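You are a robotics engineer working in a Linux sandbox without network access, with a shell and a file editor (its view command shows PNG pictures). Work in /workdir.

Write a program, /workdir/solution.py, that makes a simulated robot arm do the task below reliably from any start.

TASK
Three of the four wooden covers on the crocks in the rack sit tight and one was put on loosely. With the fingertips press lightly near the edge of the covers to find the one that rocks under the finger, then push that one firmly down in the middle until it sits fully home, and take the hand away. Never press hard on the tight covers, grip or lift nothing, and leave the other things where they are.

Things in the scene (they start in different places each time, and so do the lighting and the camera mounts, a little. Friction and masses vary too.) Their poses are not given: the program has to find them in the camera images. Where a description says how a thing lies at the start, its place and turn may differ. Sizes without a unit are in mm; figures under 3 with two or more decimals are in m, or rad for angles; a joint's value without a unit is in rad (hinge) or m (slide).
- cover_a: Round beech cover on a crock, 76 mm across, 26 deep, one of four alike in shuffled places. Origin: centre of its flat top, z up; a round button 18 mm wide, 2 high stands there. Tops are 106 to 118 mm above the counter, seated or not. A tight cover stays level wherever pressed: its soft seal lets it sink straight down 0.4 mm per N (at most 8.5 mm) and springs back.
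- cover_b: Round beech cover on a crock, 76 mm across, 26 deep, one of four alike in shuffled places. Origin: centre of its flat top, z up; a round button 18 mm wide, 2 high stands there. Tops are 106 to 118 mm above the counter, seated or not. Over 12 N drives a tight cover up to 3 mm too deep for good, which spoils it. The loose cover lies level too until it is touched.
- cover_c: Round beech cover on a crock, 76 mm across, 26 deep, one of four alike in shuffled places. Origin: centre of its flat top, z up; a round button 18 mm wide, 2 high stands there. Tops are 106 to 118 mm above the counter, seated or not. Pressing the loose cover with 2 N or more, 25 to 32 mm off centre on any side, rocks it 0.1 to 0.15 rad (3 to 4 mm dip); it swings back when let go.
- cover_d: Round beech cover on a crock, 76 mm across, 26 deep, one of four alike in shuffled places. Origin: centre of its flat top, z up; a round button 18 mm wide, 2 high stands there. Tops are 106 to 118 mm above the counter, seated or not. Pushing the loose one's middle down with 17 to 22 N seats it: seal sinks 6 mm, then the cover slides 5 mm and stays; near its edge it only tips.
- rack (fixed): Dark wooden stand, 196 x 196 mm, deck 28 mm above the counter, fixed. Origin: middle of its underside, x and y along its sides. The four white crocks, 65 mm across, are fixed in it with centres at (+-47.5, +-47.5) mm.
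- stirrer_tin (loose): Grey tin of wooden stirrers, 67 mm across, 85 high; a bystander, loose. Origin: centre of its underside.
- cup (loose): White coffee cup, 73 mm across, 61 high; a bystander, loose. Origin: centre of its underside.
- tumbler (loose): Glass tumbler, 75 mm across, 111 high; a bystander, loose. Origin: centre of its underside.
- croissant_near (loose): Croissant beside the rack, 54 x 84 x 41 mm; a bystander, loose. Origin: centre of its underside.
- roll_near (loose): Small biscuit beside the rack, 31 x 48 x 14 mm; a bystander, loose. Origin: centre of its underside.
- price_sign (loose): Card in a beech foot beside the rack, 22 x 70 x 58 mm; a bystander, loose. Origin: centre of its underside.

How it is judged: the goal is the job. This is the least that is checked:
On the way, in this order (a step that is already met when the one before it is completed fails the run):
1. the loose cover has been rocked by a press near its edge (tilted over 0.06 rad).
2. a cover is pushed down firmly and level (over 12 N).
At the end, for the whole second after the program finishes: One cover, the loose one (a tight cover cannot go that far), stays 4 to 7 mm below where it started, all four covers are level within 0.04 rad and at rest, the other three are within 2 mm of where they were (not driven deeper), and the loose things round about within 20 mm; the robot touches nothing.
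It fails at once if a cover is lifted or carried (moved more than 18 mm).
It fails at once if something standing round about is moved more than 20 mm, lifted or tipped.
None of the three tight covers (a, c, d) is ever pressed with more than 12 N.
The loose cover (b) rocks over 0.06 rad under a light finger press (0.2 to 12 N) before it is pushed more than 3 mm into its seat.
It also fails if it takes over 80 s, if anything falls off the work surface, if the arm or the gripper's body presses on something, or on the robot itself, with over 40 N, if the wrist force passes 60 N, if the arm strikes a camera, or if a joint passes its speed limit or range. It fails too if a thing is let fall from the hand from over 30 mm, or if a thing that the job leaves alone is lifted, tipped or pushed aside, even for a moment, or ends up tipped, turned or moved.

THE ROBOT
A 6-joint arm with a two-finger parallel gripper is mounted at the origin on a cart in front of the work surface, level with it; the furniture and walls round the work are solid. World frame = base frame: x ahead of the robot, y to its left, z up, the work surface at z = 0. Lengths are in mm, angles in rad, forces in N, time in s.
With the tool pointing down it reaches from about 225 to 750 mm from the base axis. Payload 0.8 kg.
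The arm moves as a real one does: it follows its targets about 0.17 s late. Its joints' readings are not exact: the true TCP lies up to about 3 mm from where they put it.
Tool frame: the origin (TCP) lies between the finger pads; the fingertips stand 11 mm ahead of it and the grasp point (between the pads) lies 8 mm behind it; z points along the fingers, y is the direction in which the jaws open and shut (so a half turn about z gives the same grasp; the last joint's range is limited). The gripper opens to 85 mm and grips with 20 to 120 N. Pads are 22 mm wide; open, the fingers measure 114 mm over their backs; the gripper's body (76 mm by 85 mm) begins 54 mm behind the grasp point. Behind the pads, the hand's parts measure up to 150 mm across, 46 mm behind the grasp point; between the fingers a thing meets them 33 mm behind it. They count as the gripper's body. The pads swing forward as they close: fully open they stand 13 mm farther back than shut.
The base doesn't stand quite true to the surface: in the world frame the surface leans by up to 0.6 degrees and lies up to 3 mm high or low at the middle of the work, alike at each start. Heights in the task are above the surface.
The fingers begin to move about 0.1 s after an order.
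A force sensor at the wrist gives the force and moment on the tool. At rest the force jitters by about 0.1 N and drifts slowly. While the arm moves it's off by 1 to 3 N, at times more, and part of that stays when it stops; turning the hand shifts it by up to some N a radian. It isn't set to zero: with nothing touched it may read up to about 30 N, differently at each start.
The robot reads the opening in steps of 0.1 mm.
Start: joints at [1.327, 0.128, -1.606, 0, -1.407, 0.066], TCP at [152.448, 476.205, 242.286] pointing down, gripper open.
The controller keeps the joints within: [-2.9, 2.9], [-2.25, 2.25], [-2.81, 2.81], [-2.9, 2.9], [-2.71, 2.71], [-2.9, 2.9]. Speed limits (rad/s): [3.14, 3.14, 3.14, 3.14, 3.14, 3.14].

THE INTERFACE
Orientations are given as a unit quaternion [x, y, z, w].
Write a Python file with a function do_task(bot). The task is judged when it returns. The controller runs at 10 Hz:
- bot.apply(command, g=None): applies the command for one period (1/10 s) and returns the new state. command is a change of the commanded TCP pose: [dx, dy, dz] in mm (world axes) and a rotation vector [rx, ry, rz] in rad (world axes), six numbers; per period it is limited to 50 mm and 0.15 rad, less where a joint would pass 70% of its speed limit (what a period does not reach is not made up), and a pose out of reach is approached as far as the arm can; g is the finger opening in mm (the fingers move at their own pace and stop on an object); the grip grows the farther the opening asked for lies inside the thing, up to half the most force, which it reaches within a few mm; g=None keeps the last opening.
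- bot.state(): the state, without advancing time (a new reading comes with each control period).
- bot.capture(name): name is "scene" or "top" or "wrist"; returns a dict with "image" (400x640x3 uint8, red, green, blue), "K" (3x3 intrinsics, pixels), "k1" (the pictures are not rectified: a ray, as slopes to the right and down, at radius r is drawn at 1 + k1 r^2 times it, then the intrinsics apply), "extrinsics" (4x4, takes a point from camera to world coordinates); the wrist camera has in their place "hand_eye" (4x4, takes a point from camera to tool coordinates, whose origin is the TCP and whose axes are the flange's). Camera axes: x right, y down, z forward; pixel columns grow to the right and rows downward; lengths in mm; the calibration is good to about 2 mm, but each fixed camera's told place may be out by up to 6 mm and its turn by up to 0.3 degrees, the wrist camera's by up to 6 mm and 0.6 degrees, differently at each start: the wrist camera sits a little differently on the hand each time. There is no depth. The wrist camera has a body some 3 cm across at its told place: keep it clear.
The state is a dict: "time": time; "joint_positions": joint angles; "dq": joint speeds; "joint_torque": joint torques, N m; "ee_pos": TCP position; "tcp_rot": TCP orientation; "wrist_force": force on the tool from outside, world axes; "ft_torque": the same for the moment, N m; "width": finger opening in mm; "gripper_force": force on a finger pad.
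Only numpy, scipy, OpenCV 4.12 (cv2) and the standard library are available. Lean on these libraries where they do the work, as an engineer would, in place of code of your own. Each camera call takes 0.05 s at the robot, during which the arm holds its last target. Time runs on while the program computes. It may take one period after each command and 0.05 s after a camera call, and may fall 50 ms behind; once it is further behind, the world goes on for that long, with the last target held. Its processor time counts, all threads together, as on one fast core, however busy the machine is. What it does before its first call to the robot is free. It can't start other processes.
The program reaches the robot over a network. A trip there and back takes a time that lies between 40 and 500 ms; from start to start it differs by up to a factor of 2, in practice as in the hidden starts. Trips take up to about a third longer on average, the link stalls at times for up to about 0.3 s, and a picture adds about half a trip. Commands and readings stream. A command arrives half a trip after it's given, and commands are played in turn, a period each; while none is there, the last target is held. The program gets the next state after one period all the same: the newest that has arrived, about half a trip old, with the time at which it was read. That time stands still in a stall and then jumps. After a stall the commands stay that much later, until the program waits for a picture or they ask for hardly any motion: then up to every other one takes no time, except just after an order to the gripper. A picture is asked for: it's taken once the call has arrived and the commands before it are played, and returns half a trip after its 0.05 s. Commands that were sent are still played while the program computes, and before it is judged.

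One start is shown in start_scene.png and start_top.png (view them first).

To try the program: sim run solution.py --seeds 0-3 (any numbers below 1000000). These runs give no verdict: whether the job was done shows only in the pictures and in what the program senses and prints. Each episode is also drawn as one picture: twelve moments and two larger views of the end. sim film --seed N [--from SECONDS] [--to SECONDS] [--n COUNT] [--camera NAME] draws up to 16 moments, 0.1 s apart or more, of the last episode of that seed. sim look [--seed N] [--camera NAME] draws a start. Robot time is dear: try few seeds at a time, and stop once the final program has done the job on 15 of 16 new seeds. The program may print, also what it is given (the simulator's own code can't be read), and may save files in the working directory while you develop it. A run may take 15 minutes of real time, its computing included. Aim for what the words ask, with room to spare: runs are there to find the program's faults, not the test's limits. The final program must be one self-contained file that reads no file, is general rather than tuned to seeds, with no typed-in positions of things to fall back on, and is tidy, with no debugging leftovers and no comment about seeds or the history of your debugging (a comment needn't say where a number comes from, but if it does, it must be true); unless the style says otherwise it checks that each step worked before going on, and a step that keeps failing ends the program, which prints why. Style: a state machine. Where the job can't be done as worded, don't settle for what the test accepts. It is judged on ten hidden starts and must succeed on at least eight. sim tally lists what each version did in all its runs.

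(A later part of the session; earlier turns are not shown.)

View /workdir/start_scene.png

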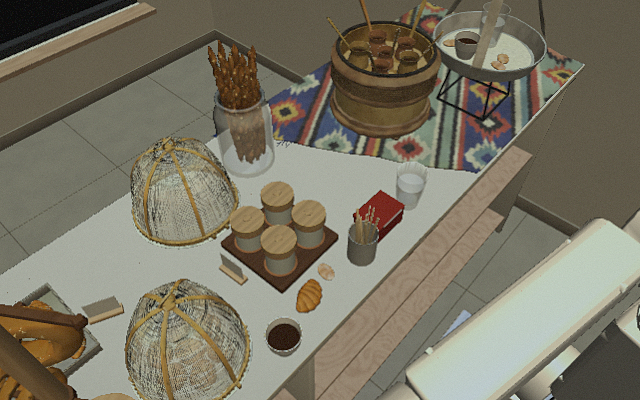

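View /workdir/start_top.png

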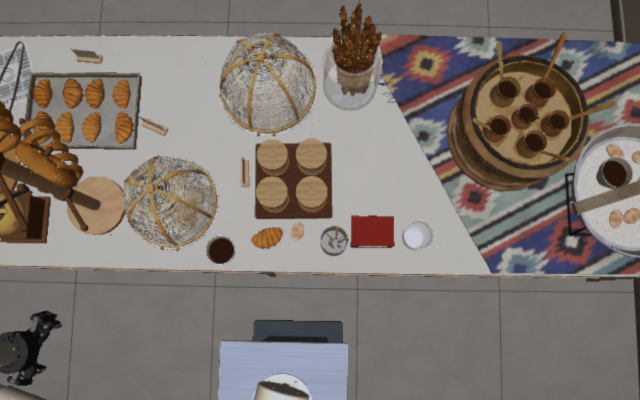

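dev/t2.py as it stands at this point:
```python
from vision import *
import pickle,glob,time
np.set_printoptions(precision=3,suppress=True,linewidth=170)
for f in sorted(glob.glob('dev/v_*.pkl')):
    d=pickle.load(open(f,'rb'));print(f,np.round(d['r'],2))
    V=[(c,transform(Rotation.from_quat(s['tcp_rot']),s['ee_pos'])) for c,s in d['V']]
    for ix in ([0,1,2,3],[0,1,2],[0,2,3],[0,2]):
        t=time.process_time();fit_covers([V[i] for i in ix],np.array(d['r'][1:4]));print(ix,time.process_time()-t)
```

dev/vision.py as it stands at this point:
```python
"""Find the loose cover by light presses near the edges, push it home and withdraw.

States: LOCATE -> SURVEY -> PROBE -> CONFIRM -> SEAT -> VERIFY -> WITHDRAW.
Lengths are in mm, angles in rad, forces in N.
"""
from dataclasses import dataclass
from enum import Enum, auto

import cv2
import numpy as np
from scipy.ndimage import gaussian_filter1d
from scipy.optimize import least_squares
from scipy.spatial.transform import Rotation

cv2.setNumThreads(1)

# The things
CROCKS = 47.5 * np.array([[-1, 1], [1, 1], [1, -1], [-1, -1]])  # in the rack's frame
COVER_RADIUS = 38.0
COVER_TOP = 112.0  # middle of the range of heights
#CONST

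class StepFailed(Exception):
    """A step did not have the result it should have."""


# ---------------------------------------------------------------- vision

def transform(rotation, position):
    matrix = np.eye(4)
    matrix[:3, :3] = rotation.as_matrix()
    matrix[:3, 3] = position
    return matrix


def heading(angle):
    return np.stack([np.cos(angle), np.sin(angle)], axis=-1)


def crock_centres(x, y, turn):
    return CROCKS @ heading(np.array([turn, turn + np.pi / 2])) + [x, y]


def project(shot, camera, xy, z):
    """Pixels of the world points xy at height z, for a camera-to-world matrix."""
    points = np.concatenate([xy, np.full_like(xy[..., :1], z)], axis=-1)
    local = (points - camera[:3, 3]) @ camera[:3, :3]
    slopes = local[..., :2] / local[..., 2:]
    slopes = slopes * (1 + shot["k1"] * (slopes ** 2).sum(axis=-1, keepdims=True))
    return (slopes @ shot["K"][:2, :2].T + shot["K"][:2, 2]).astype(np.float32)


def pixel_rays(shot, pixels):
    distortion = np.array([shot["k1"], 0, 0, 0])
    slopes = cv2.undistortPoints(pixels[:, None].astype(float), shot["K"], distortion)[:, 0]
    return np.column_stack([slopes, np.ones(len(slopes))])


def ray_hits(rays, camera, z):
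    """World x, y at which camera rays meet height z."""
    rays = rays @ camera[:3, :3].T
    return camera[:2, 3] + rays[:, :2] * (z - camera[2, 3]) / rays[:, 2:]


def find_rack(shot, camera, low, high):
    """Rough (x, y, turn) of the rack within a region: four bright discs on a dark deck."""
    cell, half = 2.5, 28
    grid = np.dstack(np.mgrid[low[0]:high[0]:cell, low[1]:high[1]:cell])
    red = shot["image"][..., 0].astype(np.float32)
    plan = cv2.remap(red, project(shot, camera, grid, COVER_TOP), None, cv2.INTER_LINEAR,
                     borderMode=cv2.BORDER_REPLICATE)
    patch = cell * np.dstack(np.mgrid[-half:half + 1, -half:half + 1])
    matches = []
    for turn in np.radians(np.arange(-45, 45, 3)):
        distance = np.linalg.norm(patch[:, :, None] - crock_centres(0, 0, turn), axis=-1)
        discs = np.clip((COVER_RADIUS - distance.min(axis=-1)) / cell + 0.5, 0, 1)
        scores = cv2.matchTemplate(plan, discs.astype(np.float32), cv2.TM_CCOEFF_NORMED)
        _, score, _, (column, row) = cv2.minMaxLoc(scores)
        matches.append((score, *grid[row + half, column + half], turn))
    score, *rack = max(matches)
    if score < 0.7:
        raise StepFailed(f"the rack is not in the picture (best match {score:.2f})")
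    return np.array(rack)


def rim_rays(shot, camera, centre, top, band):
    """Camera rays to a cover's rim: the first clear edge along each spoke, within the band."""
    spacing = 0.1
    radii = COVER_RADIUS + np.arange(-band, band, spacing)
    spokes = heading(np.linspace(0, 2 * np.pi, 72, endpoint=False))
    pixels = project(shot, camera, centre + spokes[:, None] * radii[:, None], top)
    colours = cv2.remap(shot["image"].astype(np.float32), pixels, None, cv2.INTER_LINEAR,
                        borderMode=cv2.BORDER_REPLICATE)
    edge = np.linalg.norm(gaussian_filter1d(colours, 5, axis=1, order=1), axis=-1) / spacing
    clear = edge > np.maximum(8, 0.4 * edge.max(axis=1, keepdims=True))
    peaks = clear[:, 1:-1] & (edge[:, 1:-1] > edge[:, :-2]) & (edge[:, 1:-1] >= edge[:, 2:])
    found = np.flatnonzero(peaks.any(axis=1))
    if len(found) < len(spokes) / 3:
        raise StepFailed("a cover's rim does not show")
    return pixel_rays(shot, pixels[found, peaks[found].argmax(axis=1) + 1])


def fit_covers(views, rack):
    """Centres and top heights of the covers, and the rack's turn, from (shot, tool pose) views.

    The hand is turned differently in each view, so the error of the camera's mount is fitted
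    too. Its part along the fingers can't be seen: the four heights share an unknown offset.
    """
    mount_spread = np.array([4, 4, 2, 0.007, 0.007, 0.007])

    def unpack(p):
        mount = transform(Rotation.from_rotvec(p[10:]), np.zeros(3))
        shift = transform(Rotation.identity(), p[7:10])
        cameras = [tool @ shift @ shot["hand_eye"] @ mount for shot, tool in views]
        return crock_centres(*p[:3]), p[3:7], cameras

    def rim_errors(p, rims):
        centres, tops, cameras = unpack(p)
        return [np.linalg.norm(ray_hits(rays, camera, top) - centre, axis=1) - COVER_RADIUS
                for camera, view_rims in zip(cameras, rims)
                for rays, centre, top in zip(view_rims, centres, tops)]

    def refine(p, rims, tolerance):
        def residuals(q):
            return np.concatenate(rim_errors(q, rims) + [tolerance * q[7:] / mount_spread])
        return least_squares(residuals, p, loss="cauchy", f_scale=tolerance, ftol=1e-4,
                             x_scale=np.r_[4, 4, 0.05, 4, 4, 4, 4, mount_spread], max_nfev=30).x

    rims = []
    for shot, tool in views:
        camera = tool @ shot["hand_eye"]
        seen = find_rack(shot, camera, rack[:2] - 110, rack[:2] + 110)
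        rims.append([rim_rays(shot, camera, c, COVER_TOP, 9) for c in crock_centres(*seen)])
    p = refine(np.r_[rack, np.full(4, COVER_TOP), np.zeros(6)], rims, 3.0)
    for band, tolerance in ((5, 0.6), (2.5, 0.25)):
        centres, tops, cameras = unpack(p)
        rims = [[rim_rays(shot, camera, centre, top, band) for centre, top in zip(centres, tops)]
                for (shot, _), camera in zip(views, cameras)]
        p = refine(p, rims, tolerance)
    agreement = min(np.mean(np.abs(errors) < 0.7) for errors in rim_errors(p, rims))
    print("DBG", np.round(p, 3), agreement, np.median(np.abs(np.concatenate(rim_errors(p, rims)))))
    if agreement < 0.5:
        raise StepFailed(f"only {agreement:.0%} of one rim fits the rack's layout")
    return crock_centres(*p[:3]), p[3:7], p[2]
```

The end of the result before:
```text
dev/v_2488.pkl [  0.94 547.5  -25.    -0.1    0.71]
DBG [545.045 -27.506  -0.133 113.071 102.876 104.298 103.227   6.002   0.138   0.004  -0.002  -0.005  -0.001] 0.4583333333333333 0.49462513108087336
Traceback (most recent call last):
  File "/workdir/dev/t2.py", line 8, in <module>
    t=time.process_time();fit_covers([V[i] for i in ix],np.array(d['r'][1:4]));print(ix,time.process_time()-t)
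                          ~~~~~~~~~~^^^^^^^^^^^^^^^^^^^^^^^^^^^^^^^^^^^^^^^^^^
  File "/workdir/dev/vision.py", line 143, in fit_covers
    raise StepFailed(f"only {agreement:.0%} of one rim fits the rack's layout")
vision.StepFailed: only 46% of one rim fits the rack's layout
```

```bash
cd /workdir; sed -i 's/^    if agreement < 0.5:/    global DBG; DBG=(p,rims,unpack(p),rim_errors(p,rims))\n    if agreement < 0.0:/' dev/vision.py; python3 dev/t2.py; cat > dev/t3.py <<'E'
from vision import *
import vision,pickle,glob,time
np.set_printoptions(precision=2,suppress=True,linewidth=170)
d=pickle.load(open(sorted(glob.glob('dev/v_*.pkl'))[0],'rb'))
V=[(c,transform(Rotation.from_quat(s['tcp_rot']),s['ee_pos'])) for c,s in d['V']]
fit_covers(V,np.array(d['r'][1:4]))
p,rims,(C,T,cams),_=vision.DBG
ims=[]
for (sh,_),cam,rr in zip(V,cams,rims):
    print(sh['hand_eye'][:3].ravel())
    im=cv2.resize(sh['image'],None,fx=3,fy=3,interpolation=cv2.INTER_CUBIC)
    for r,c,t in zip(rr,C,T):
        h=ray_hits(r,cam,t)
        f=least_squares(lambda q:np.linalg.norm(h-c-q[:2],axis=1)-q[2],[0,0,38],loss='cauchy',f_scale=.25);print(f.x,np.median(abs(f.fun)))
        for u in project(sh,cam,h,t): cv2.circle(im,tuple(int(v) for v in np.round(u*3+1)),2,(0,0,255),-1)
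        for u in project(sh,cam,c+38*heading(np.arange(0,6.3,.05)),t): cv2.circle(im,tuple(int(v) for v in np.round(u*3+1)),1,(0,255,0),-1)
    ims.append(im[:860,480:1400])
cv2.imwrite('dev/w.png',np.vstack([np.hstack(ims[:2]),np.hstack(ims[2:])])[...,::-1])
E
python3 dev/t3.py
```

View /workdir/dev/w.png

```text
dev/v_2488.pkl [  0.94 547.5  -25.    -0.1    0.71]
DBG [545.045 -27.506  -0.133 113.071 102.876 104.298 103.227   6.002   0.138   0.004  -0.002  -0.005  -0.001] 0.4583333333333333 0.49462513108087336
[0, 1, 2, 3] 0.6583878389999998
DBG [545.048 -27.227  -0.133 112.963 102.526 105.808 103.665   8.146  -0.963   0.001  -0.008  -0.001  -0.   ] 0.4166666666666667 0.5445963688437132
[0, 1, 2] 0.6509524400000002
DBG [544.979 -27.252  -0.136 112.619 103.04  106.745 103.321   7.399   1.979   0.007  -0.006  -0.011  -0.001] 0.4166666666666667 0.5552874610235818
[0, 2, 3] 0.6661508600000001
DBG [544.66  -27.063  -0.133 112.183 103.105 107.659 102.645   7.574  -1.911   0.     -0.006   0.002   0.001] 0.4861111111111111 0.5250940976470488
[0, 2] 0.4050077700000001
dev/v_32921.pkl [   0.92  572.5  -115.     -0.31    0.61]
DBG [ 571.22  -116.422   -0.294  107.148  111.145  114.344  112.597    5.891   -0.882    0.01    -0.004    0.003    0.001] 0.3611111111111111 0.5003618645376093
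[0, 1, 2, 3] 0.6176443700000003
DBG [ 571.14  -116.282   -0.293  107.255  111.515  114.792  112.849    7.825   -1.092    0.008   -0.011    0.004    0.001] 0.3888888888888889 0.48621581823039506
[0, 1, 2] 0.6769498499999997
DBG [ 571.152 -116.459   -0.294  107.048  111.464  114.279  112.481    5.693   -0.638    0.002   -0.004    0.002    0.001] 0.3472222222222222 0.46289335386118324
[0, 2, 3] 0.6804082100000004
DBG [ 570.934 -116.121   -0.294  106.483  111.554  114.75   112.522    7.27    -1.196    0.      -0.008    0.004    0.001] 0.4166666666666667 0.4282593519043907
[0, 2] 0.38229015999999927
dev/v_8152.pkl [  0.94 550.    15.     0.21   0.71]
DBG [556.145   7.205   0.192 112.654 112.82  106.278 106.487   3.613   4.572  -0.029   0.001   0.001   0.   ] 0.49230769230769234 0.422452516631477
[0, 1, 2, 3] 0.6136191200000001
DBG [556.08    7.23    0.192 112.336 112.746 106.427 106.24    3.325   3.781  -0.025   0.002   0.004   0.001] 0.5694444444444444 0.3975751775401335
[0, 1, 2] 0.64787455
DBG [556.109   7.161   0.193 112.459 112.759 106.221 106.329   3.253   4.7     0.014   0.002   0.001   0.   ] 0.49230769230769234 0.4083750670056183
[0, 2, 3] 0.5851320099999997
DBG [556.049   7.149   0.192 112.137 112.588 106.41  106.111   3.446   3.318   0.      0.002   0.005   0.001] 0.5694444444444444 0.3815079159991335
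[0, 2] 0.3575301399999997
DBG [545.04 -27.51  -0.13 113.07 102.88 104.3  103.23   6.     0.14   0.    -0.    -0.01  -0.  ] 0.4583333333333333 0.49462513108087336
[   0.     -0.96   -0.3    74.8     1.      0.     -0.      4.51    0.     -0.3     0.96 -130.71]
[-0.31  0.88 37.28] 0.14256129176149557
[ 0.14  0.68 37.46] 0.19126797511097138
[ 0.21 -1.08 38.21] 0.17377675393993997
[-0.59  0.73 37.37] 0.2194591059000004
[   0.     -0.96   -0.3    74.8     1.      0.     -0.      4.51    0.     -0.3     0.96 -130.71]
[-0.01  0.85 37.28] 0.16298081584860924
[ 0.28  0.8  37.37] 0.1162626772363815
[ 0.02 -0.04 37.65] 0.18194560693983775
[-0.28  0.53 37.41] 0.22705364287179108
[   0.     -0.96   -0.3    74.8     1.      0.     -0.      4.51    0.     -0.3     0.96 -130.71]
[-0.5   0.69 37.36] 0.23888931110834122
[ 0.08  0.68 37.47] 0.2279881233283234
[-0.11  0.04 37.69] 0.19623822482678577
[-0.68  0.25 37.36] 0.14664716493186702
[   0.     -0.96   -0.3    74.8     1.      0.     -0.      4.51    0.     -0.3     0.96 -130.71]
[-0.14  0.92 37.35] 0.16000265545884673
[ 0.3   0.92 37.47] 0.16240386897499803
[-0.04 -0.27 37.8 ] 0.17337606345658685
[-0.43  0.08 37.63] 0.21318069366942183
```

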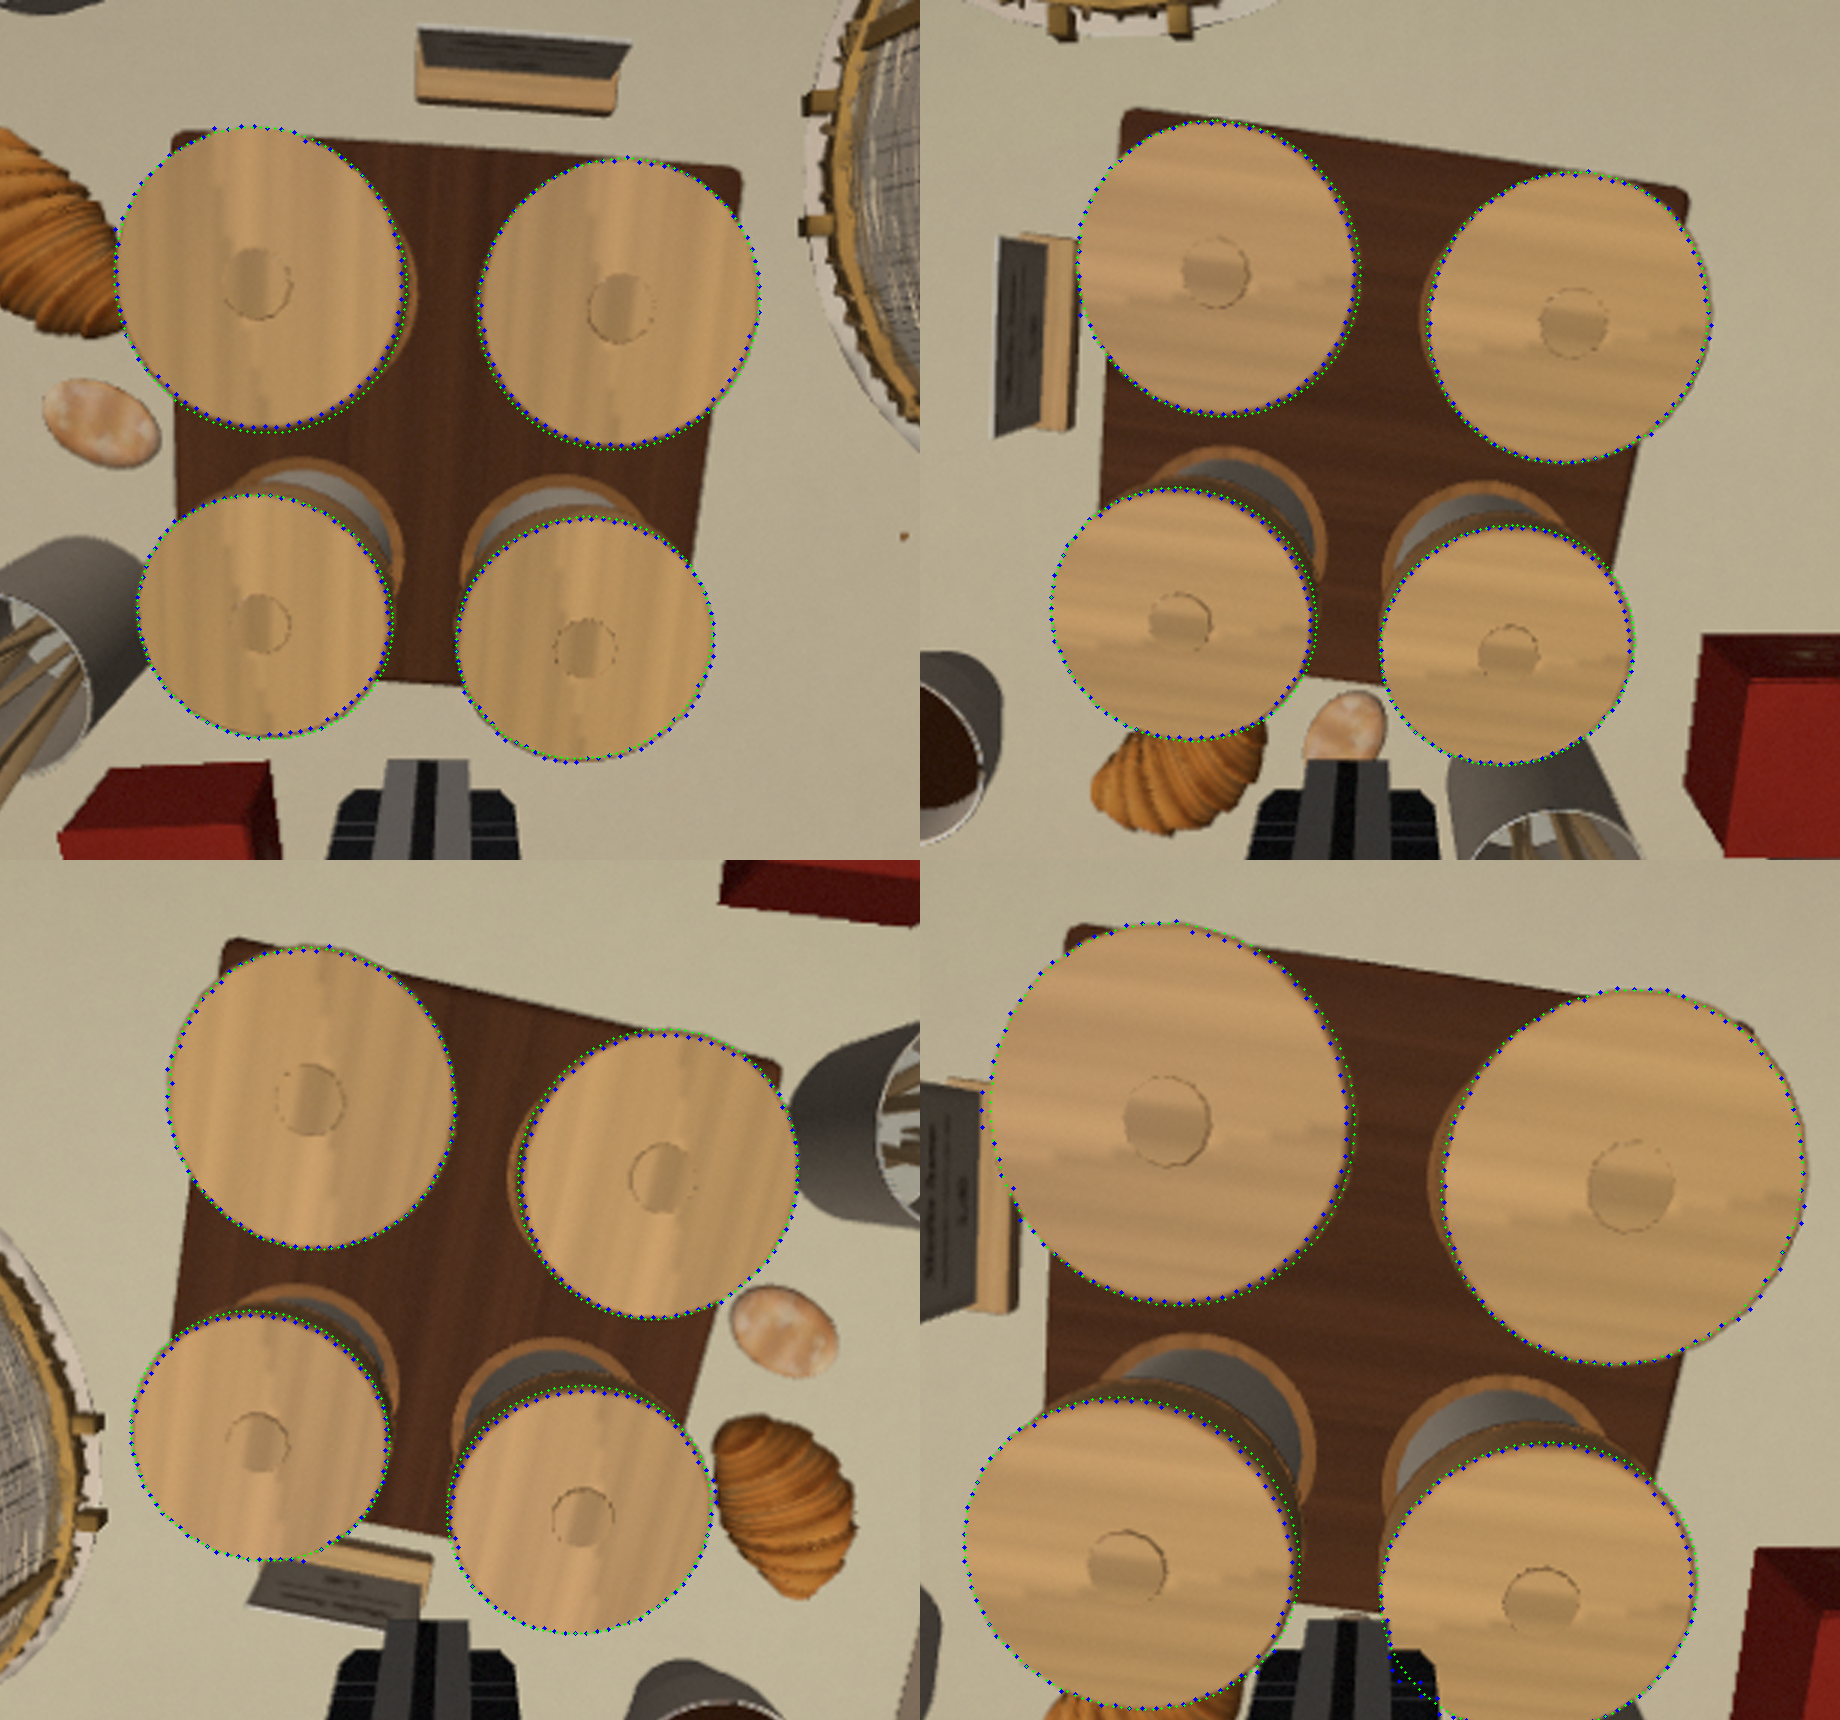

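```bash
cd /workdir; python3 - <<'E'
s=open('dev/vision.py').read()
s=s.replace("from_rotvec(p[10:])","from_rotvec(p[10:13])").replace("q[7:] / mount","q[7:13] / mount")
s=s.replace("- centre, axis=1) - COVER_RADIUS","- centre, axis=1) - p[13]").replace("4, mount_spread], max","4, mount_spread, 1], max").replace("np.zeros(6)], rims","np.zeros(6), COVER_RADIUS], rims")
open('dev/vision.py','w').write(s)
E
OPENBLAS_NUM_THREADS=1 python3 dev/t2.py
```

```text
dev/v_2488.pkl [  0.94 547.5  -25.    -0.1    0.71]
DBG [544.748 -26.921  -0.135 113.834 104.708 107.799 104.212   5.132   0.63   -0.025   0.     -0.007  -0.001  37.2  ] 0.7361111111111112 0.21762652105859814
[0, 1, 2, 3] 0.26417767000000003
DBG [544.746 -26.909  -0.135 113.725 104.649 107.932 104.07    4.895   0.929  -0.02    0.001  -0.008  -0.001  37.206] 0.7638888888888888 0.21878092725888365
[0, 1, 2] 0.19084914000000008
DBG [544.669 -26.957  -0.135 113.775 104.635 107.686 104.013   4.73    0.846   0.002   0.002  -0.008  -0.001  37.208] 0.7638888888888888 0.20773626723724448
[0, 2, 3] 0.20198561000000004
DBG [544.662 -26.949  -0.135 113.712 104.523 107.996 103.885   4.84    0.82    0.      0.002  -0.007  -0.001  37.225] 0.7777777777777778 0.22101364130429246
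[0, 2] 0.1452686299999999
dev/v_32921.pkl [   0.92  572.5  -115.     -0.31    0.61]
DBG [ 570.955 -116.323   -0.294  108.398  113.256  116.145  113.359    3.552   -2.169    0.012    0.003    0.007    0.002   37.29 ] 0.7361111111111112 0.23108419247398615
[0, 1, 2, 3] 0.27113388000000005
DBG [ 570.952 -116.323   -0.294  108.485  113.472  116.352  113.393    3.498   -2.26     0.012    0.003    0.008    0.002   37.265] 0.7777777777777778 0.23016788145587697
[0, 1, 2] 0.19821494000000017
DBG [ 570.863 -116.289   -0.293  108.167  113.209  115.943  113.115    3.087   -2.258   -0.001    0.004    0.007    0.001   37.301] 0.7361111111111112 0.22611393174216943
[0, 2, 3] 0.1830512900000001
DBG [ 570.869 -116.293   -0.294  108.186  113.369  115.836  113.17     2.813   -2.36     0.       0.005    0.008    0.001   37.285] 0.8055555555555556 0.2495617407470334
[0, 2] 0.13510850000000008
dev/v_8152.pkl [  0.94 550.    15.     0.21   0.71]
DBG [556.201   7.004   0.192 114.416 114.291 107.597 107.522   2.502   4.159  -0.062   0.003   0.003   0.001  37.376] 0.8615384615384616 0.18805190391137927
[0, 1, 2, 3] 0.24307732000000004
DBG [556.215   7.002   0.193 114.367 114.09  107.592 107.245   1.544   4.026  -0.065   0.007   0.003   0.001  37.38 ] 0.8472222222222222 0.18834780446204036
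[0, 1, 2] 0.19938246900000012
DBG [556.134   6.944   0.192 114.186 114.208 107.486 107.323   2.238   4.583   0.022   0.005   0.001   0.     37.388] 0.8656716417910447 0.1861348609113307
[0, 2, 3] 0.18815968000000005
DBG [556.136   6.943   0.193 114.095 114.016 107.603 107.312   1.785   4.268   0.      0.006   0.002   0.     37.4  ] 0.875 0.18912152376807256
[0, 2] 0.12673782000000022
```

```bash
cd /workdir; cat > dev/const.txt <<'E'
BUTTON_HEIGHT = 2.0
SEAL_GIVE = 0.4  # mm per N

# The hand
FINGERTIP = 11.0  # ahead of the TCP
TRAVEL_HEIGHT = 300.0  # fingertips above the food domes beside the rack
VIEW_HEIGHT = 230.0
VIEW_YAWS = (1.5, -1.5, 0.0)
VIEW_SETBACK = 45.0  # keeps the fingers from hiding the covers

# The presses
EDGE_OFFSET = 34.5  # the shut fingertips are 14 thick: their inner edge lands 27.5 off centre
LIGHT_FORCE = 5.0
FIRM_FORCE = 24.0
ROCKING_DIP = 1.8  # a tight cover's edge dips 0, the loose one's 3 to 4
SEATED_DROP = 4.3
ATTEMPTS = 3

E
cat > dev/rest.txt <<'E'


# ---------------------------------------------------------------- motion

class Hand:
    """The shut gripper, pointing down. Positions are those of the fingertips."""

    def __init__(self, bot):
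        self.bot = bot
        self.state = bot.state()
        self.target = self.position
        self.rotation = Rotation.from_quat(self.state["tcp_rot"])

    @property
    def position(self):
        return np.asarray(self.state["ee_pos"]) - [0, 0, FINGERTIP]

    @property
    def force(self):
        return self.state["wrist_force"][2]

    def step(self, shift=(0, 0, 0), turn=(0, 0, 0)):
        self.state = self.bot.apply(np.r_[shift, turn].astype(float), 0)
        self.target = self.target + shift
        self.rotation = Rotation.from_rotvec(turn) * self.rotation

    def hold(self, periods):
        """Stay put; returns the median height and raw upward force."""
        readings = []
        for _ in range(periods):
            self.step()
            readings.append((self.position[2], self.force))
        return np.median(readings, axis=0)

    def move(self, xy, z, yaw=None):
        """Send a smooth straight move, without waiting for the arm to arrive."""
        shift, turn = np.r_[xy, z] - self.target, np.zeros(3)
        if yaw is not None:
            turn = (Rotation.from_euler("xz", [np.pi, yaw]) * self.rotation.inv()).as_rotvec()
        length = np.linalg.norm(shift)
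        periods = 1 + int(max(length / 25, 0.8 * np.sqrt(length), np.linalg.norm(turn) / 0.095))
        phase = np.linspace(0, 1, periods + 1)
        for share in np.diff(phase ** 2 * (3 - 2 * phase)):
            self.step(share * shift, share * turn)

    def rise(self, z):
        self.move(self.target[:2], max(z, self.target[2]))

    def settle(self):
        """Wait until the arm is at rest on its target."""
        for _ in range(30):
            self.step()
            arrived = np.linalg.norm(self.position - self.target) < 0.8
            if arrived and np.abs(self.state["dq"]).max() < 0.005:
                return
        self.target, self.rotation = self.position, Rotation.from_quat(self.state["tcp_rot"])
        raise StepFailed("the arm did not reach its target")

    def look(self):
        """A wrist picture and the tool's pose at which it was taken."""
        self.settle()
        shot = self.bot.capture("wrist")
        self.step()
        return shot, transform(Rotation.from_quat(self.state["tcp_rot"]), self.state["ee_pos"])

    def press(self, force, depth, dwell):
        """Press down with this force, at most depth below the start, and come back up.

        Returns the height of the surface under the fingertips with the seal's give taken out.
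        Readings come late, so the target never leads the newest one by more than the seal can
        take up: the force stays bounded even if the link stalls.
        """
        self.settle()
        start = self.target[2]
        height, zero = self.hold(4)
        standing_error = height - start
        try:
            firm_periods = 0
            for _ in range(120):
                missing = force - (self.force - zero)
                firm_periods = firm_periods + 1 if missing < 0.5 else 0
                if firm_periods >= dwell:
                    height, reading = self.hold(4)
                    return height + SEAL_GIVE * (reading - zero)
                if self.target[2] < start - depth:
                    break
                lowest = self.position[2] - standing_error - SEAL_GIVE * (missing + 1.5)
                self.step((0, 0, np.clip(lowest - self.target[2], -0.6, 0)))
            raise StepFailed(f"the press did not reach {force:.0f} N")
        finally:
            self.rise(start)


# ---------------------------------------------------------------- the job

class State(Enum):
    LOCATE = auto()
    SURVEY = auto()
    PROBE = auto()
    CONFIRM = auto()
    SEAT = auto()
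    VERIFY = auto()
    WITHDRAW = auto()
    DONE = auto()


@dataclass
class Cover:
    centre: np.ndarray
    seen_top: float
    felt_edge: float = np.nan
    felt_button: float = np.nan


class Job:
    """One method per state; each returns the next state or raises StepFailed."""

    def __init__(self, bot):
        self.bot = bot
        self.hand = Hand(bot)
        self.rack = None
        self.yaw = 0.0
        self.covers = []
        self.loose = None

    def run(self):
        steps = {  # state: (its work, the state to go back to if that fails)
            State.LOCATE: (self.locate, State.LOCATE),
            State.SURVEY: (self.survey, State.SURVEY),
            State.PROBE: (self.probe, State.SURVEY),
            State.CONFIRM: (self.confirm, State.PROBE),
            State.SEAT: (self.seat, State.SEAT),
            State.VERIFY: (self.verify, State.SEAT),
            State.WITHDRAW: (self.withdraw, State.WITHDRAW),
        }
        failures = dict.fromkeys(steps, 0)
        state = State.LOCATE
        while state is not State.DONE:
            work, fallback = steps[state]
            try:
                state = work()
            except StepFailed as reason:
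                failures[state] += 1
                print(f"{state.name} failed: {reason}")
                if failures[state] == ATTEMPTS:
                    print(f"Giving up: {state.name} failed {ATTEMPTS} times.")
                    self.hand.rise(VIEW_HEIGHT)
                    return
                state = fallback
        print("Done: the loose cover is home and the hand is clear.")

    def locate(self):
        """Find the rack, anywhere on the counter within reach, in the overhead picture."""
        shot = self.bot.capture("top")
        self.rack = find_rack(shot, shot["extrinsics"], (250, -400), (850, 400))
        return State.SURVEY

    def survey(self):
        """Measure the covers with the wrist camera."""
        far_away = np.linalg.norm(self.hand.target[:2] - self.rack[:2]) > 120
        self.hand.rise(TRAVEL_HEIGHT if far_away else VIEW_HEIGHT)
        views = []
        for yaw in VIEW_YAWS:
            spot = self.rack[:2] - VIEW_SETBACK * heading(yaw)
            self.hand.move(spot, self.hand.target[2], yaw)
            self.hand.move(spot, VIEW_HEIGHT)
            views.append(self.hand.look())
        centres, tops, self.yaw = fit_covers(views, self.rack)
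        self.covers = [Cover(centre, top) for centre, top in zip(centres, tops)]
        return State.PROBE

    def probe(self):
        """Press each cover lightly near its edge, on a side that faces into the rack."""
        for cover, crock in zip(self.covers, CROCKS):
            inwards = -np.sign(crock[1]) * heading(self.yaw + np.pi / 2)
            self.hover(cover, EDGE_OFFSET * inwards)
            cover.felt_edge = self.press_lightly()
        return State.CONFIRM

    def confirm(self):
        """Check that the edge that dipped most went below its own middle: that the cover rocked."""
        for cover in sorted(self.covers, key=lambda c: c.felt_edge - c.seen_top):
            self.hover(cover)
            cover.felt_button = self.press_lightly()
            dip = cover.felt_button - BUTTON_HEIGHT - cover.felt_edge
            print(f"The edge of the cover at {cover.centre.round()} dipped {dip:.1f} mm.")
            if dip > ROCKING_DIP:
                self.loose = cover
                return State.SEAT
        raise StepFailed("no cover rocked")

    def seat(self):
        """Push the loose cover's middle, above which the hand stands, until it goes no farther."""
        self.hand.press(FIRM_FORCE, self.hand.target[2] - self.loose.felt_button + 20, dwell=8)
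        return State.VERIFY

    def verify(self):
        """Feel whether the cover stayed down."""
        drop = self.loose.felt_button - self.press_lightly()
        print(f"The cover now sits {drop:.1f} mm lower.")
        if drop < SEATED_DROP:
            raise StepFailed("the cover is not fully home")
        return State.WITHDRAW

    def withdraw(self):
        self.hand.rise(VIEW_HEIGHT)
        self.hand.settle()
        return State.DONE

    def hover(self, cover, offset=(0, 0)):
        """Cross above all the covers and stop just over a spot on this one."""
        felt = [c.felt_edge - c.seen_top for c in self.covers if np.isfinite(c.felt_edge)]
        # Until a cover has been felt, the seen heights are only as good as the camera's mount.
        clearance = max(felt) + 8 if felt else 12
        spot = cover.centre + offset
        self.hand.rise(max(c.seen_top for c in self.covers) + clearance + 4)
        self.hand.move(spot, self.hand.target[2], self.yaw)
        self.hand.move(spot, cover.seen_top + clearance)

    def press_lightly(self):
        return self.hand.press(LIGHT_FORCE, depth=30, dwell=2)


def do_task(bot):
    Job(bot).run()
E
python3 - <<'E'
s=open('dev/vision.py').read()
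s=''.join(l for l in s.splitlines(True) if 'DBG' not in l).replace('agreement < 0.0','agreement < 0.5').replace('#CONST\n',open('dev/const.txt').read())
open('solution.py','w').write(s+open('dev/rest.txt').read())
E
cat > dev/wrap.txt <<'E'

def do_task(bot):
    import pickle
    log=[];o=Hand.step;op=Hand.press;cur=[0,0]
    def step(s,*a):
        o(s,*a);log.append(np.r_[s.state['time'],cur[0],s.target,s.position,s.state['wrist_force'],s.state['ft_torque'],s.state['width']])
    def press(s,*a,**k):
        cur[1]+=1;cur[0]=cur[1]
        try: return op(s,*a,**k)
        finally: cur[0]=0
    Hand.step=step;Hand.press=press
    j=Job(bot);tag=int(abs(j.hand.state['wrist_force'][0])*1e4)
    try: j.run()
    finally:
        Hand.step=o;Hand.press=op
        print(tag,[round(float(c.felt_edge-c.seen_top),2) for c in j.covers],[round(float(c.seen_top),1) for c in j.covers])
        np.save('/workdir/dev/log_%d.npy'%tag,np.array(log))
E
cat solution.py dev/wrap.txt > dev/logged.py; sim run dev/logged.py --seeds 0-1; python3 -c "import matplotlib"
```

```text
seed 0: stopped at 80.00 s: out of time (80.0 s, 0.13 s of it while the program computed)
  peaks (forces smoothed over 0.04 s; joint_speed as a share of its limit): {'wrist_N': 17.57, 'joint_speed': 0.45}
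  printed:
    The edge of the cover at [ 603. -175.] dipped 4.1 mm.
    SEAT failed: the press did not reach 24 N
    SEAT failed: the press did not reach 24 N
    32921 [0.83, -0.28, -5.03, 0.9] [108.4, 113.6, 116.5, 113.5]
seed 1: stopped at 80.00 s: out of time (80.0 s, 0.12 s of it while the program computed)
  peaks (forces smoothed over 0.04 s; joint_speed as a share of its limit): {'wrist_N': 17.82, 'joint_speed': 0.45}
  printed:
    The edge of the cover at [594.  63.] dipped 4.5 mm.
    SEAT failed: the press did not reach 24 N
    SEAT failed: the press did not reach 24 N
    8152 [1.29, -3.44, 1.05, 1.79] [114.5, 114.4, 107.8, 107.5]
seed 0 drawn, picture: /workdir/pics/film_11_0.png
seed 1 drawn, picture: /workdir/pics/film_11_1.png
2 run
Traceback (most recent call last):
  File "<string>", line 1, in <module>
    import matplotlib
ModuleNotFoundError: No module named 'matplotlib'
```

```bash
cd /workdir; cat > dev/pl.py <<'E'
import numpy as np,sys
np.set_printoptions(precision=2,suppress=True,linewidth=170)
L=np.load('dev/log_%s.npy'%sys.argv[1])
for k in sys.argv[2:]:
    l=L[L[:,1]==int(k)];print('press',k)
    for r in l[4:100:2]: print('%.1f cmd %.2f z %.2f'%(r[0],r[4],r[7]),r[8:11]-l[8,8:11])
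E
python3 dev/pl.py 32921 2 3 5 6
```

View /workdir/pics/film_11_0.png

```text
press 2
20.9 cmd 122.48 z 123.37 [-0.04 -0.15 -0.29]
21.1 cmd 122.48 z 122.95 [ 0.04  0.1  -0.11]
21.3 cmd 122.48 z 122.76 [0. 0. 0.]
21.5 cmd 121.88 z 122.73 [-0.06  0.07  0.18]
21.7 cmd 120.68 z 122.71 [0.09 0.14 0.08]
21.9 cmd 119.73 z 122.08 [0.09 0.02 0.56]
22.1 cmd 118.73 z 120.87 [ 0.05 -0.04  0.17]
22.1 cmd 117.64 z 120.67 [-0.04  0.15 -0.16]
22.5 cmd 117.04 z 119.09 [0.02 0.19 0.06]
22.7 cmd 115.87 z 118.22 [ 0.11  0.13 -0.05]
22.9 cmd 114.67 z 117.07 [0.06 0.39 0.26]
23.1 cmd 113.61 z 115.79 [ 0.02 -0.17  0.35]
23.3 cmd 112.41 z 114.71 [ 0.02  0.08 -0.06]
23.5 cmd 111.24 z 113.70 [-0.04  0.42 -0.14]
23.7 cmd 110.63 z 112.80 [-1.   -0.07  2.32]
23.9 cmd 110.57 z 111.87 [-1.44 -0.12  3.92]
24.1 cmd 110.42 z 111.48 [-1.82  0.2   4.55]
24.3 cmd 110.34 z 111.32 [-1.77  0.09  5.3 ]
24.5 cmd 110.34 z 111.27 [-1.9  -0.01  5.25]
24.7 cmd 110.34 z 111.22 [-2.01  0.18  5.39]
24.9 cmd 113.49 z 111.21 [-2.07  0.22  5.49]
25.1 cmd 122.48 z 111.23 [-1.97  0.16  5.47]
press 3
26.6 cmd 125.34 z 126.74 [-0.36  0.16  0.09]
26.8 cmd 125.34 z 125.87 [-0.09 -0.06  0.08]
26.9 cmd 125.34 z 125.76 [0. 0. 0.]
27.2 cmd 125.34 z 125.64 [-0.01  0.09  0.01]
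27.4 cmd 124.14 z 125.58 [ 0.2   0.01 -0.01]
27.6 cmd 122.94 z 125.30 [0.18 0.27 0.15]
27.8 cmd 121.75 z 124.09 [0.08 0.3  0.1 ]
28.0 cmd 120.55 z 122.96 [-0.19  0.24  0.17]
28.2 cmd 119.42 z 121.74 [-0.23  0.34 -0.01]
28.4 cmd 118.22 z 120.48 [-0.17  0.29  0.53]
28.4 cmd 117.68 z 120.48 [-0.17  0.29  0.53]
28.8 cmd 117.08 z 118.57 [0.33 0.52 0.33]
29.0 cmd 115.88 z 117.98 [0.43 0.76 0.47]
29.2 cmd 115.04 z 117.41 [0.27 0.16 0.27]
29.4 cmd 113.91 z 115.99 [0.27 0.16 0.47]
29.6 cmd 112.71 z 115.35 [0.11 0.37 0.26]
29.8 cmd 111.85 z 114.11 [0.34 1.39 0.57]
30.0 cmd 110.91 z 113.10 [0.52 1.34 0.8 ]
30.1 cmd 110.17 z 112.47 [0.35 1.38 1.4 ]
30.4 cmd 110.02 z 111.13 [1.06 2.11 1.54]
30.6 cmd 108.82 z 110.70 [1.1  2.36 2.5 ]
30.8 cmd 108.67 z 110.20 [0.71 2.71 3.74]
31.0 cmd 108.66 z 109.50 [0.62 2.93 5.13]
31.2 cmd 108.66 z 109.23 [0.91 2.94 5.72]
31.4 cmd 108.66 z 109.18 [0.91 2.96 5.66]
31.6 cmd 117.00 z 109.21 [0.92 2.89 5.67]
31.8 cmd 125.34 z 109.40 [2.18 2.77 4.87]
press 5
39.2 cmd 125.41 z 126.06 [-0.14  0.07  0.02]
39.4 cmd 125.41 z 125.73 [-0.04 -0.14  0.17]
39.6 cmd 125.41 z 125.62 [0. 0. 0.]
39.8 cmd 124.21 z 125.56 [-0.04  0.03  0.06]
40.0 cmd 123.01 z 125.43 [ 0.07 -0.07  0.01]
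40.2 cmd 122.20 z 124.83 [ 0.25 -0.22  0.11]
40.4 cmd 121.69 z 123.45 [ 0.01 -0.23  0.14]
40.6 cmd 120.49 z 122.52 [ 0.18 -0.12  0.01]
40.8 cmd 119.45 z 121.67 [-0.07  0.01  0.07]
41.0 cmd 118.34 z 120.52 [-0.08 -0.31  0.16]
41.2 cmd 117.33 z 119.52 [ 0.03 -0.31  0.06]
41.4 cmd 116.13 z 118.44 [ 0.36 -0.36 -0.15]
41.6 cmd 114.93 z 117.38 [ 0.55 -0.25  0.81]
41.8 cmd 114.82 z 116.80 [-0.52  0.28  2.57]
42.0 cmd 114.82 z 115.92 [-0.45  0.19  4.54]
42.2 cmd 114.80 z 115.62 [-0.59  0.33  5.06]
42.4 cmd 114.80 z 115.63 [-0.68  0.16  5.  ]
42.6 cmd 114.80 z 115.62 [-0.67  0.13  5.06]
42.8 cmd 122.66 z 115.62 [-0.52  0.24  4.96]
press 6
43.4 cmd 125.41 z 124.77 [ 0.22  0.04 -0.15]
43.6 cmd 125.41 z 125.24 [ 0.11  0.05 -0.26]
43.8 cmd 125.41 z 125.51 [0. 0. 0.]
44.0 cmd 124.81 z 125.58 [ 0.06 -0.03 -0.11]
44.2 cmd 123.61 z 125.60 [ 0.   -0.01 -0.17]
44.4 cmd 122.41 z 125.60 [ 0.01 -0.08 -0.16]
44.6 cmd 121.21 z 125.24 [ 0.31 -0.53  0.24]
44.8 cmd 120.01 z 123.19 [ 0.08  0.05 -0.15]
45.0 cmd 118.81 z 121.63 [ 0.56 -0.37  0.24]
45.2 cmd 117.61 z 120.49 [ 0.34 -0.75 -0.18]
45.4 cmd 116.41 z 119.17 [ 0.21 -0.3  -0.15]
45.6 cmd 115.21 z 118.26 [-0.   -0.8  -0.13]
45.8 cmd 114.01 z 117.16 [-0.1   0.08  1.96]
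46.0 cmd 112.81 z 116.29 [-0.53  0.47  3.68]
46.2 cmd 111.61 z 115.21 [-1.05  0.55  6.49]
46.4 cmd 110.41 z 114.48 [-1.74  1.02  7.91]
46.6 cmd 109.21 z 113.67 [-2.22  0.66  9.9 ]
46.8 cmd 108.01 z 113.06 [-2.86  1.32 11.55]
47.0 cmd 107.47 z 112.24 [-3.66  1.51 13.35]
47.2 cmd 107.37 z 111.62 [-3.94  2.04 14.81]
47.4 cmd 107.17 z 110.97 [-4.12  2.18 15.54]
47.6 cmd 106.83 z 110.86 [-4.29  2.08 15.29]
47.8 cmd 106.76 z 110.60 [-4.16  1.99 15.37]
48.0 cmd 106.40 z 110.33 [-4.01  2.16 15.44]
48.2 cmd 106.25 z 110.22 [-4.07  1.97 15.31]
48.4 cmd 105.98 z 109.91 [-4.05  2.11 15.4 ]
48.6 cmd 105.83 z 109.78 [-4.17  1.99 15.57]
48.8 cmd 105.56 z 109.45 [-4.07  2.15 15.43]
49.0 cmd 105.32 z 109.35 [-3.97  2.15 15.61]
49.2 cmd 105.25 z 109.04 [-4.28  2.35 15.6 ]
49.4 cmd 105.01 z 108.88 [-4.09  2.18 15.6 ]
49.6 cmd 104.81 z 108.70 [-4.1   2.25 15.58]
49.8 cmd 104.58 z 108.53 [-4.14  1.99 15.56]
50.0 cmd 104.39 z 108.34 [-4.05  2.08 15.49]
50.2 cmd 104.18 z 108.07 [-4.03  2.13 15.4 ]
50.4 cmd 103.96 z 107.89 [-3.91  2.08 15.32]
50.6 cmd 103.63 z 107.67 [-3.97  2.11 15.4 ]
50.7 cmd 103.48 z 107.48 [-3.96  2.14 15.56]
51.0 cmd 103.33 z 107.20 [-4.13  2.14 15.59]
51.2 cmd 103.15 z 107.11 [-4.36  2.14 15.55]
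51.4 cmd 103.12 z 106.93 [-4.43  2.3  15.75]
51.6 cmd 102.99 z 106.81 [-4.42  2.38 15.91]
51.8 cmd 102.97 z 106.74 [-4.47  2.26 16.08]
52.0 cmd 102.89 z 106.69 [-4.62  2.21 16.16]
52.2 cmd 102.87 z 106.67 [-4.71  2.31 16.04]
52.4 cmd 102.83 z 106.60 [-4.7   2.24 16.2 ]
52.6 cmd 102.83 z 106.57 [-4.71  2.23 16.11]
52.8 cmd 102.77 z 106.57 [-4.62  2.29 16.11]
```

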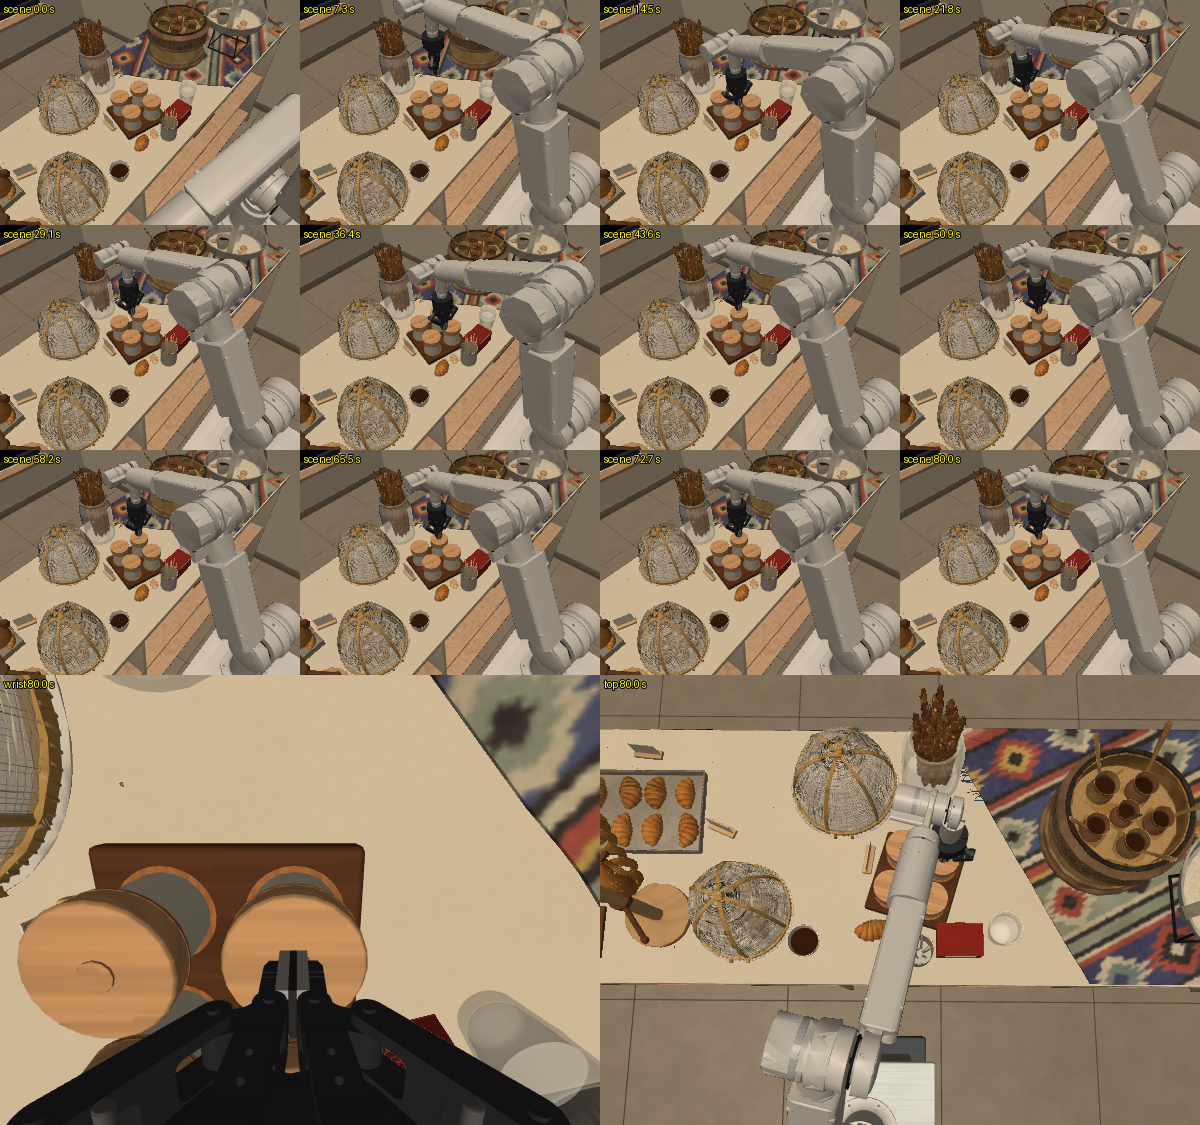

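```bash
cd /workdir; python3 - <<'E'
s=open('solution.py').read()
def rep(a,b):
    global s
    assert s.count(a)==1,a
    s=s.replace(a,b)
rep("FIRM_FORCE = 24.0","FIRM_FORCE = 20.0")
rep("LIGHT_FORCE = 5.0","LIGHT_FORCE = 4.5")
rep("TRAVEL_HEIGHT =","ARM_GIVE = 0.15  # mm per N by which the arm stays short of its target, on the low side\nTRAVEL_HEIGHT =")
rep("""                lowest = self.position[2] - standing_error - SEAL_GIVE * (missing + 1.5)
                self.step((0, 0, np.clip(lowest - self.target[2], -0.6, 0)))
""","""                lead = self.position[2] - standing_error - self.target[2]
                room = SEAL_GIVE * missing + ARM_GIVE * force - lead
                self.step((0, 0, 0 if firm_periods else -np.clip(room, CREEP_STEP, PRESS_STEP)))
""")
rep("ROCKING_DIP =","PRESS_STEP = 0.6  # per period\nCREEP_STEP = 0.08\nROCKING_DIP =")
rep("""        Readings come late, so the target never leads the newest one by more than the seal can
        take up: the force stays bounded even if the link stalls.""","""        Readings come late, so once the target leads the newest one by as much as seal and arm
        give under the force, it only creeps on: a stall of the link adds little force.""")
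s=s.replace("firm_periods","periods_at_force")
rep("""                self.step((0, 0, 0 if periods_at_force else -np.clip(room, CREEP_STEP, PRESS_STEP)))""","""                descent = 0 if periods_at_force else np.clip(room, CREEP_STEP, PRESS_STEP)
                self.step((0, 0, -descent))""")
rep("""        # Until a cover has been felt, the seen heights are only as good as the camera's mount.
        clearance = max(felt) + 8 if felt else 12
""","""        # Of two felt covers one is tight, and gives the offset that the seen heights share.
        clearance = max(felt) + 6 if len(felt) >= 2 else 12
""")
open('solution.py','w').write(s)
E
cat >> dev/wrap.txt <<'E'
        L=np.array(log);print('peak N per press',[round(float((l[:,10].max()-np.median(l[6:12,10]))),1) for l in (L[L[:,1]==k] for k in range(1,cur[1]+1))])
E
cat solution.py dev/wrap.txt > dev/logged.py; sed 's/key=lambda c: c.felt_edge - c.seen_top/key=lambda c: c.seen_top - c.felt_edge/' dev/logged.py > dev/reversed.py; sim run dev/logged.py --seeds 0-1; sim run dev/reversed.py --seeds 2; python3 dev/pl.py 8152 6
```

```text
seed 0: ran (60.45 s, 0.13 s of it while the program computed)
  peaks (forces smoothed over 0.04 s; joint_speed as a share of its limit): {'wrist_N': 21.28, 'joint_speed': 0.45}
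  printed:
    The edge of the cover at [ 603. -175.] dipped 4.3 mm.
    The cover now sits 4.7 mm lower.
    Done: the loose cover is home and the hand is clear.
    32921 [0.85, -0.15, -5.07, 0.75] [108.4, 113.6, 116.5, 113.5]
    peak N per press [6.0, 5.6, 5.6, 6.0, 5.7, 20.1, 10.6]
seed 1: ran (56.19 s, 0.12 s of it while the program computed)
  peaks (forces smoothed over 0.04 s; joint_speed as a share of its limit): {'wrist_N': 21.2, 'joint_speed': 0.45}
  printed:
    The edge of the cover at [594.  63.] dipped 4.4 mm.
    The cover now sits 4.8 mm lower.
    Done: the loose cover is home and the hand is clear.
    8152 [1.26, -3.46, 1.06, 1.79] [114.5, 114.4, 107.8, 107.5]
    peak N per press [6.3, 5.4, 5.5, 5.6, 5.7, 20.0, 11.3]
seed 0 drawn, picture: /workdir/pics/film_13_0.png
seed 1 drawn, picture: /workdir/pics/film_13_1.png
2 run
seed 2: ran (75.58 s, 0.12 s of it while the program computed)
  peaks (forces smoothed over 0.04 s; joint_speed as a share of its limit): {'wrist_N': 21.17, 'joint_speed': 0.45}
  printed:
    The edge of the cover at [491. -67.] dipped -0.0 mm.
    The edge of the cover at [585. -80.] dipped 0.0 mm.
    The edge of the cover at [598.  14.] dipped 0.2 mm.
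    The edge of the cover at [504.  27.] dipped 4.6 mm.
    The cover now sits 4.5 mm lower.
    Done: the loose cover is home and the hand is clear.
    2488 [-1.34, 2.53, 3.74, 3.93] [114.0, 105.0, 107.8, 104.2]
    peak N per press [5.1, 5.5, 5.4, 6.3, 7.0, 5.8, 6.2, 5.8, 20.1, 18.1]
seed 2 drawn, picture: /workdir/pics/film_14_2.png
1 run
press 6
39.7 cmd 122.20 z 120.07 [0.13 0.2  0.14]
39.9 cmd 122.20 z 121.51 [ 0.04  0.02 -0.12]
40.1 cmd 122.20 z 122.19 [0. 0. 0.]
40.3 cmd 122.20 z 122.33 [ 0.18 -0.08 -0.05]
40.5 cmd 121.60 z 122.42 [ 0.1   0.02 -0.07]
40.7 cmd 120.40 z 122.40 [ 0.05 -0.06  0.03]
40.9 cmd 119.20 z 122.41 [0.18 0.09 0.12]
41.1 cmd 118.00 z 121.86 [ 0.39 -0.09  0.37]
41.3 cmd 116.80 z 119.82 [0.68 0.19 0.62]
41.5 cmd 115.60 z 118.60 [ 0.08 -0.21  1.11]
41.7 cmd 114.40 z 117.04 [0.36 0.28 1.55]
41.9 cmd 113.20 z 116.29 [-0.51 -0.09  3.6 ]
42.1 cmd 112.00 z 115.22 [-0.84 -0.28  5.97]
42.3 cmd 110.80 z 114.43 [-1.25 -0.21  8.05]
42.5 cmd 109.60 z 113.63 [-1.92 -0.22  9.43]
42.7 cmd 108.40 z 112.87 [-2.81 -0.25 11.4 ]
42.9 cmd 107.20 z 112.16 [-3.67 -0.65 12.6 ]
43.1 cmd 106.15 z 111.32 [-4.78 -0.56 14.76]
43.3 cmd 105.99 z 110.47 [-4.83 -0.48 15.26]
43.5 cmd 105.03 z 109.56 [-4.32 -0.54 15.28]
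43.7 cmd 104.42 z 109.20 [-4.26 -0.82 15.2 ]
43.9 cmd 103.78 z 108.32 [-4.07 -1.   15.42]
44.1 cmd 103.05 z 107.71 [-4.2  -0.84 15.53]
44.3 cmd 102.55 z 107.02 [-4.26 -0.7  15.33]
44.5 cmd 101.92 z 106.49 [-4.66 -0.52 16.01]
44.7 cmd 101.62 z 105.95 [-5.33 -0.69 16.31]
44.9 cmd 101.30 z 105.61 [-5.42 -0.87 17.18]
45.1 cmd 101.14 z 105.34 [-5.89 -0.81 17.61]
45.3 cmd 100.98 z 105.15 [-5.99 -0.91 17.99]
45.5 cmd 100.82 z 105.02 [-6.08 -0.93 18.15]
45.7 cmd 100.66 z 104.93 [-6.14 -1.06 18.46]
45.9 cmd 100.50 z 104.84 [-6.3  -0.98 18.7 ]
46.1 cmd 100.34 z 104.72 [-6.41 -0.83 18.79]
46.3 cmd 100.18 z 104.59 [-6.87 -0.9  19.18]
46.5 cmd 100.02 z 104.49 [-6.96 -0.97 19.51]
46.7 cmd 100.02 z 104.40 [-6.82 -1.01 19.59]
46.9 cmd 100.02 z 104.33 [-6.84 -0.93 19.97]
47.1 cmd 100.02 z 104.30 [-6.89 -0.92 19.95]
47.3 cmd 100.02 z 104.28 [-6.94 -0.9  19.94]
47.5 cmd 100.02 z 104.29 [-6.92 -0.95 19.91]
47.7 cmd 103.48 z 104.28 [-7.   -0.95 19.96]
47.9 cmd 118.73 z 104.28 [-6.99 -0.92 19.86]
```

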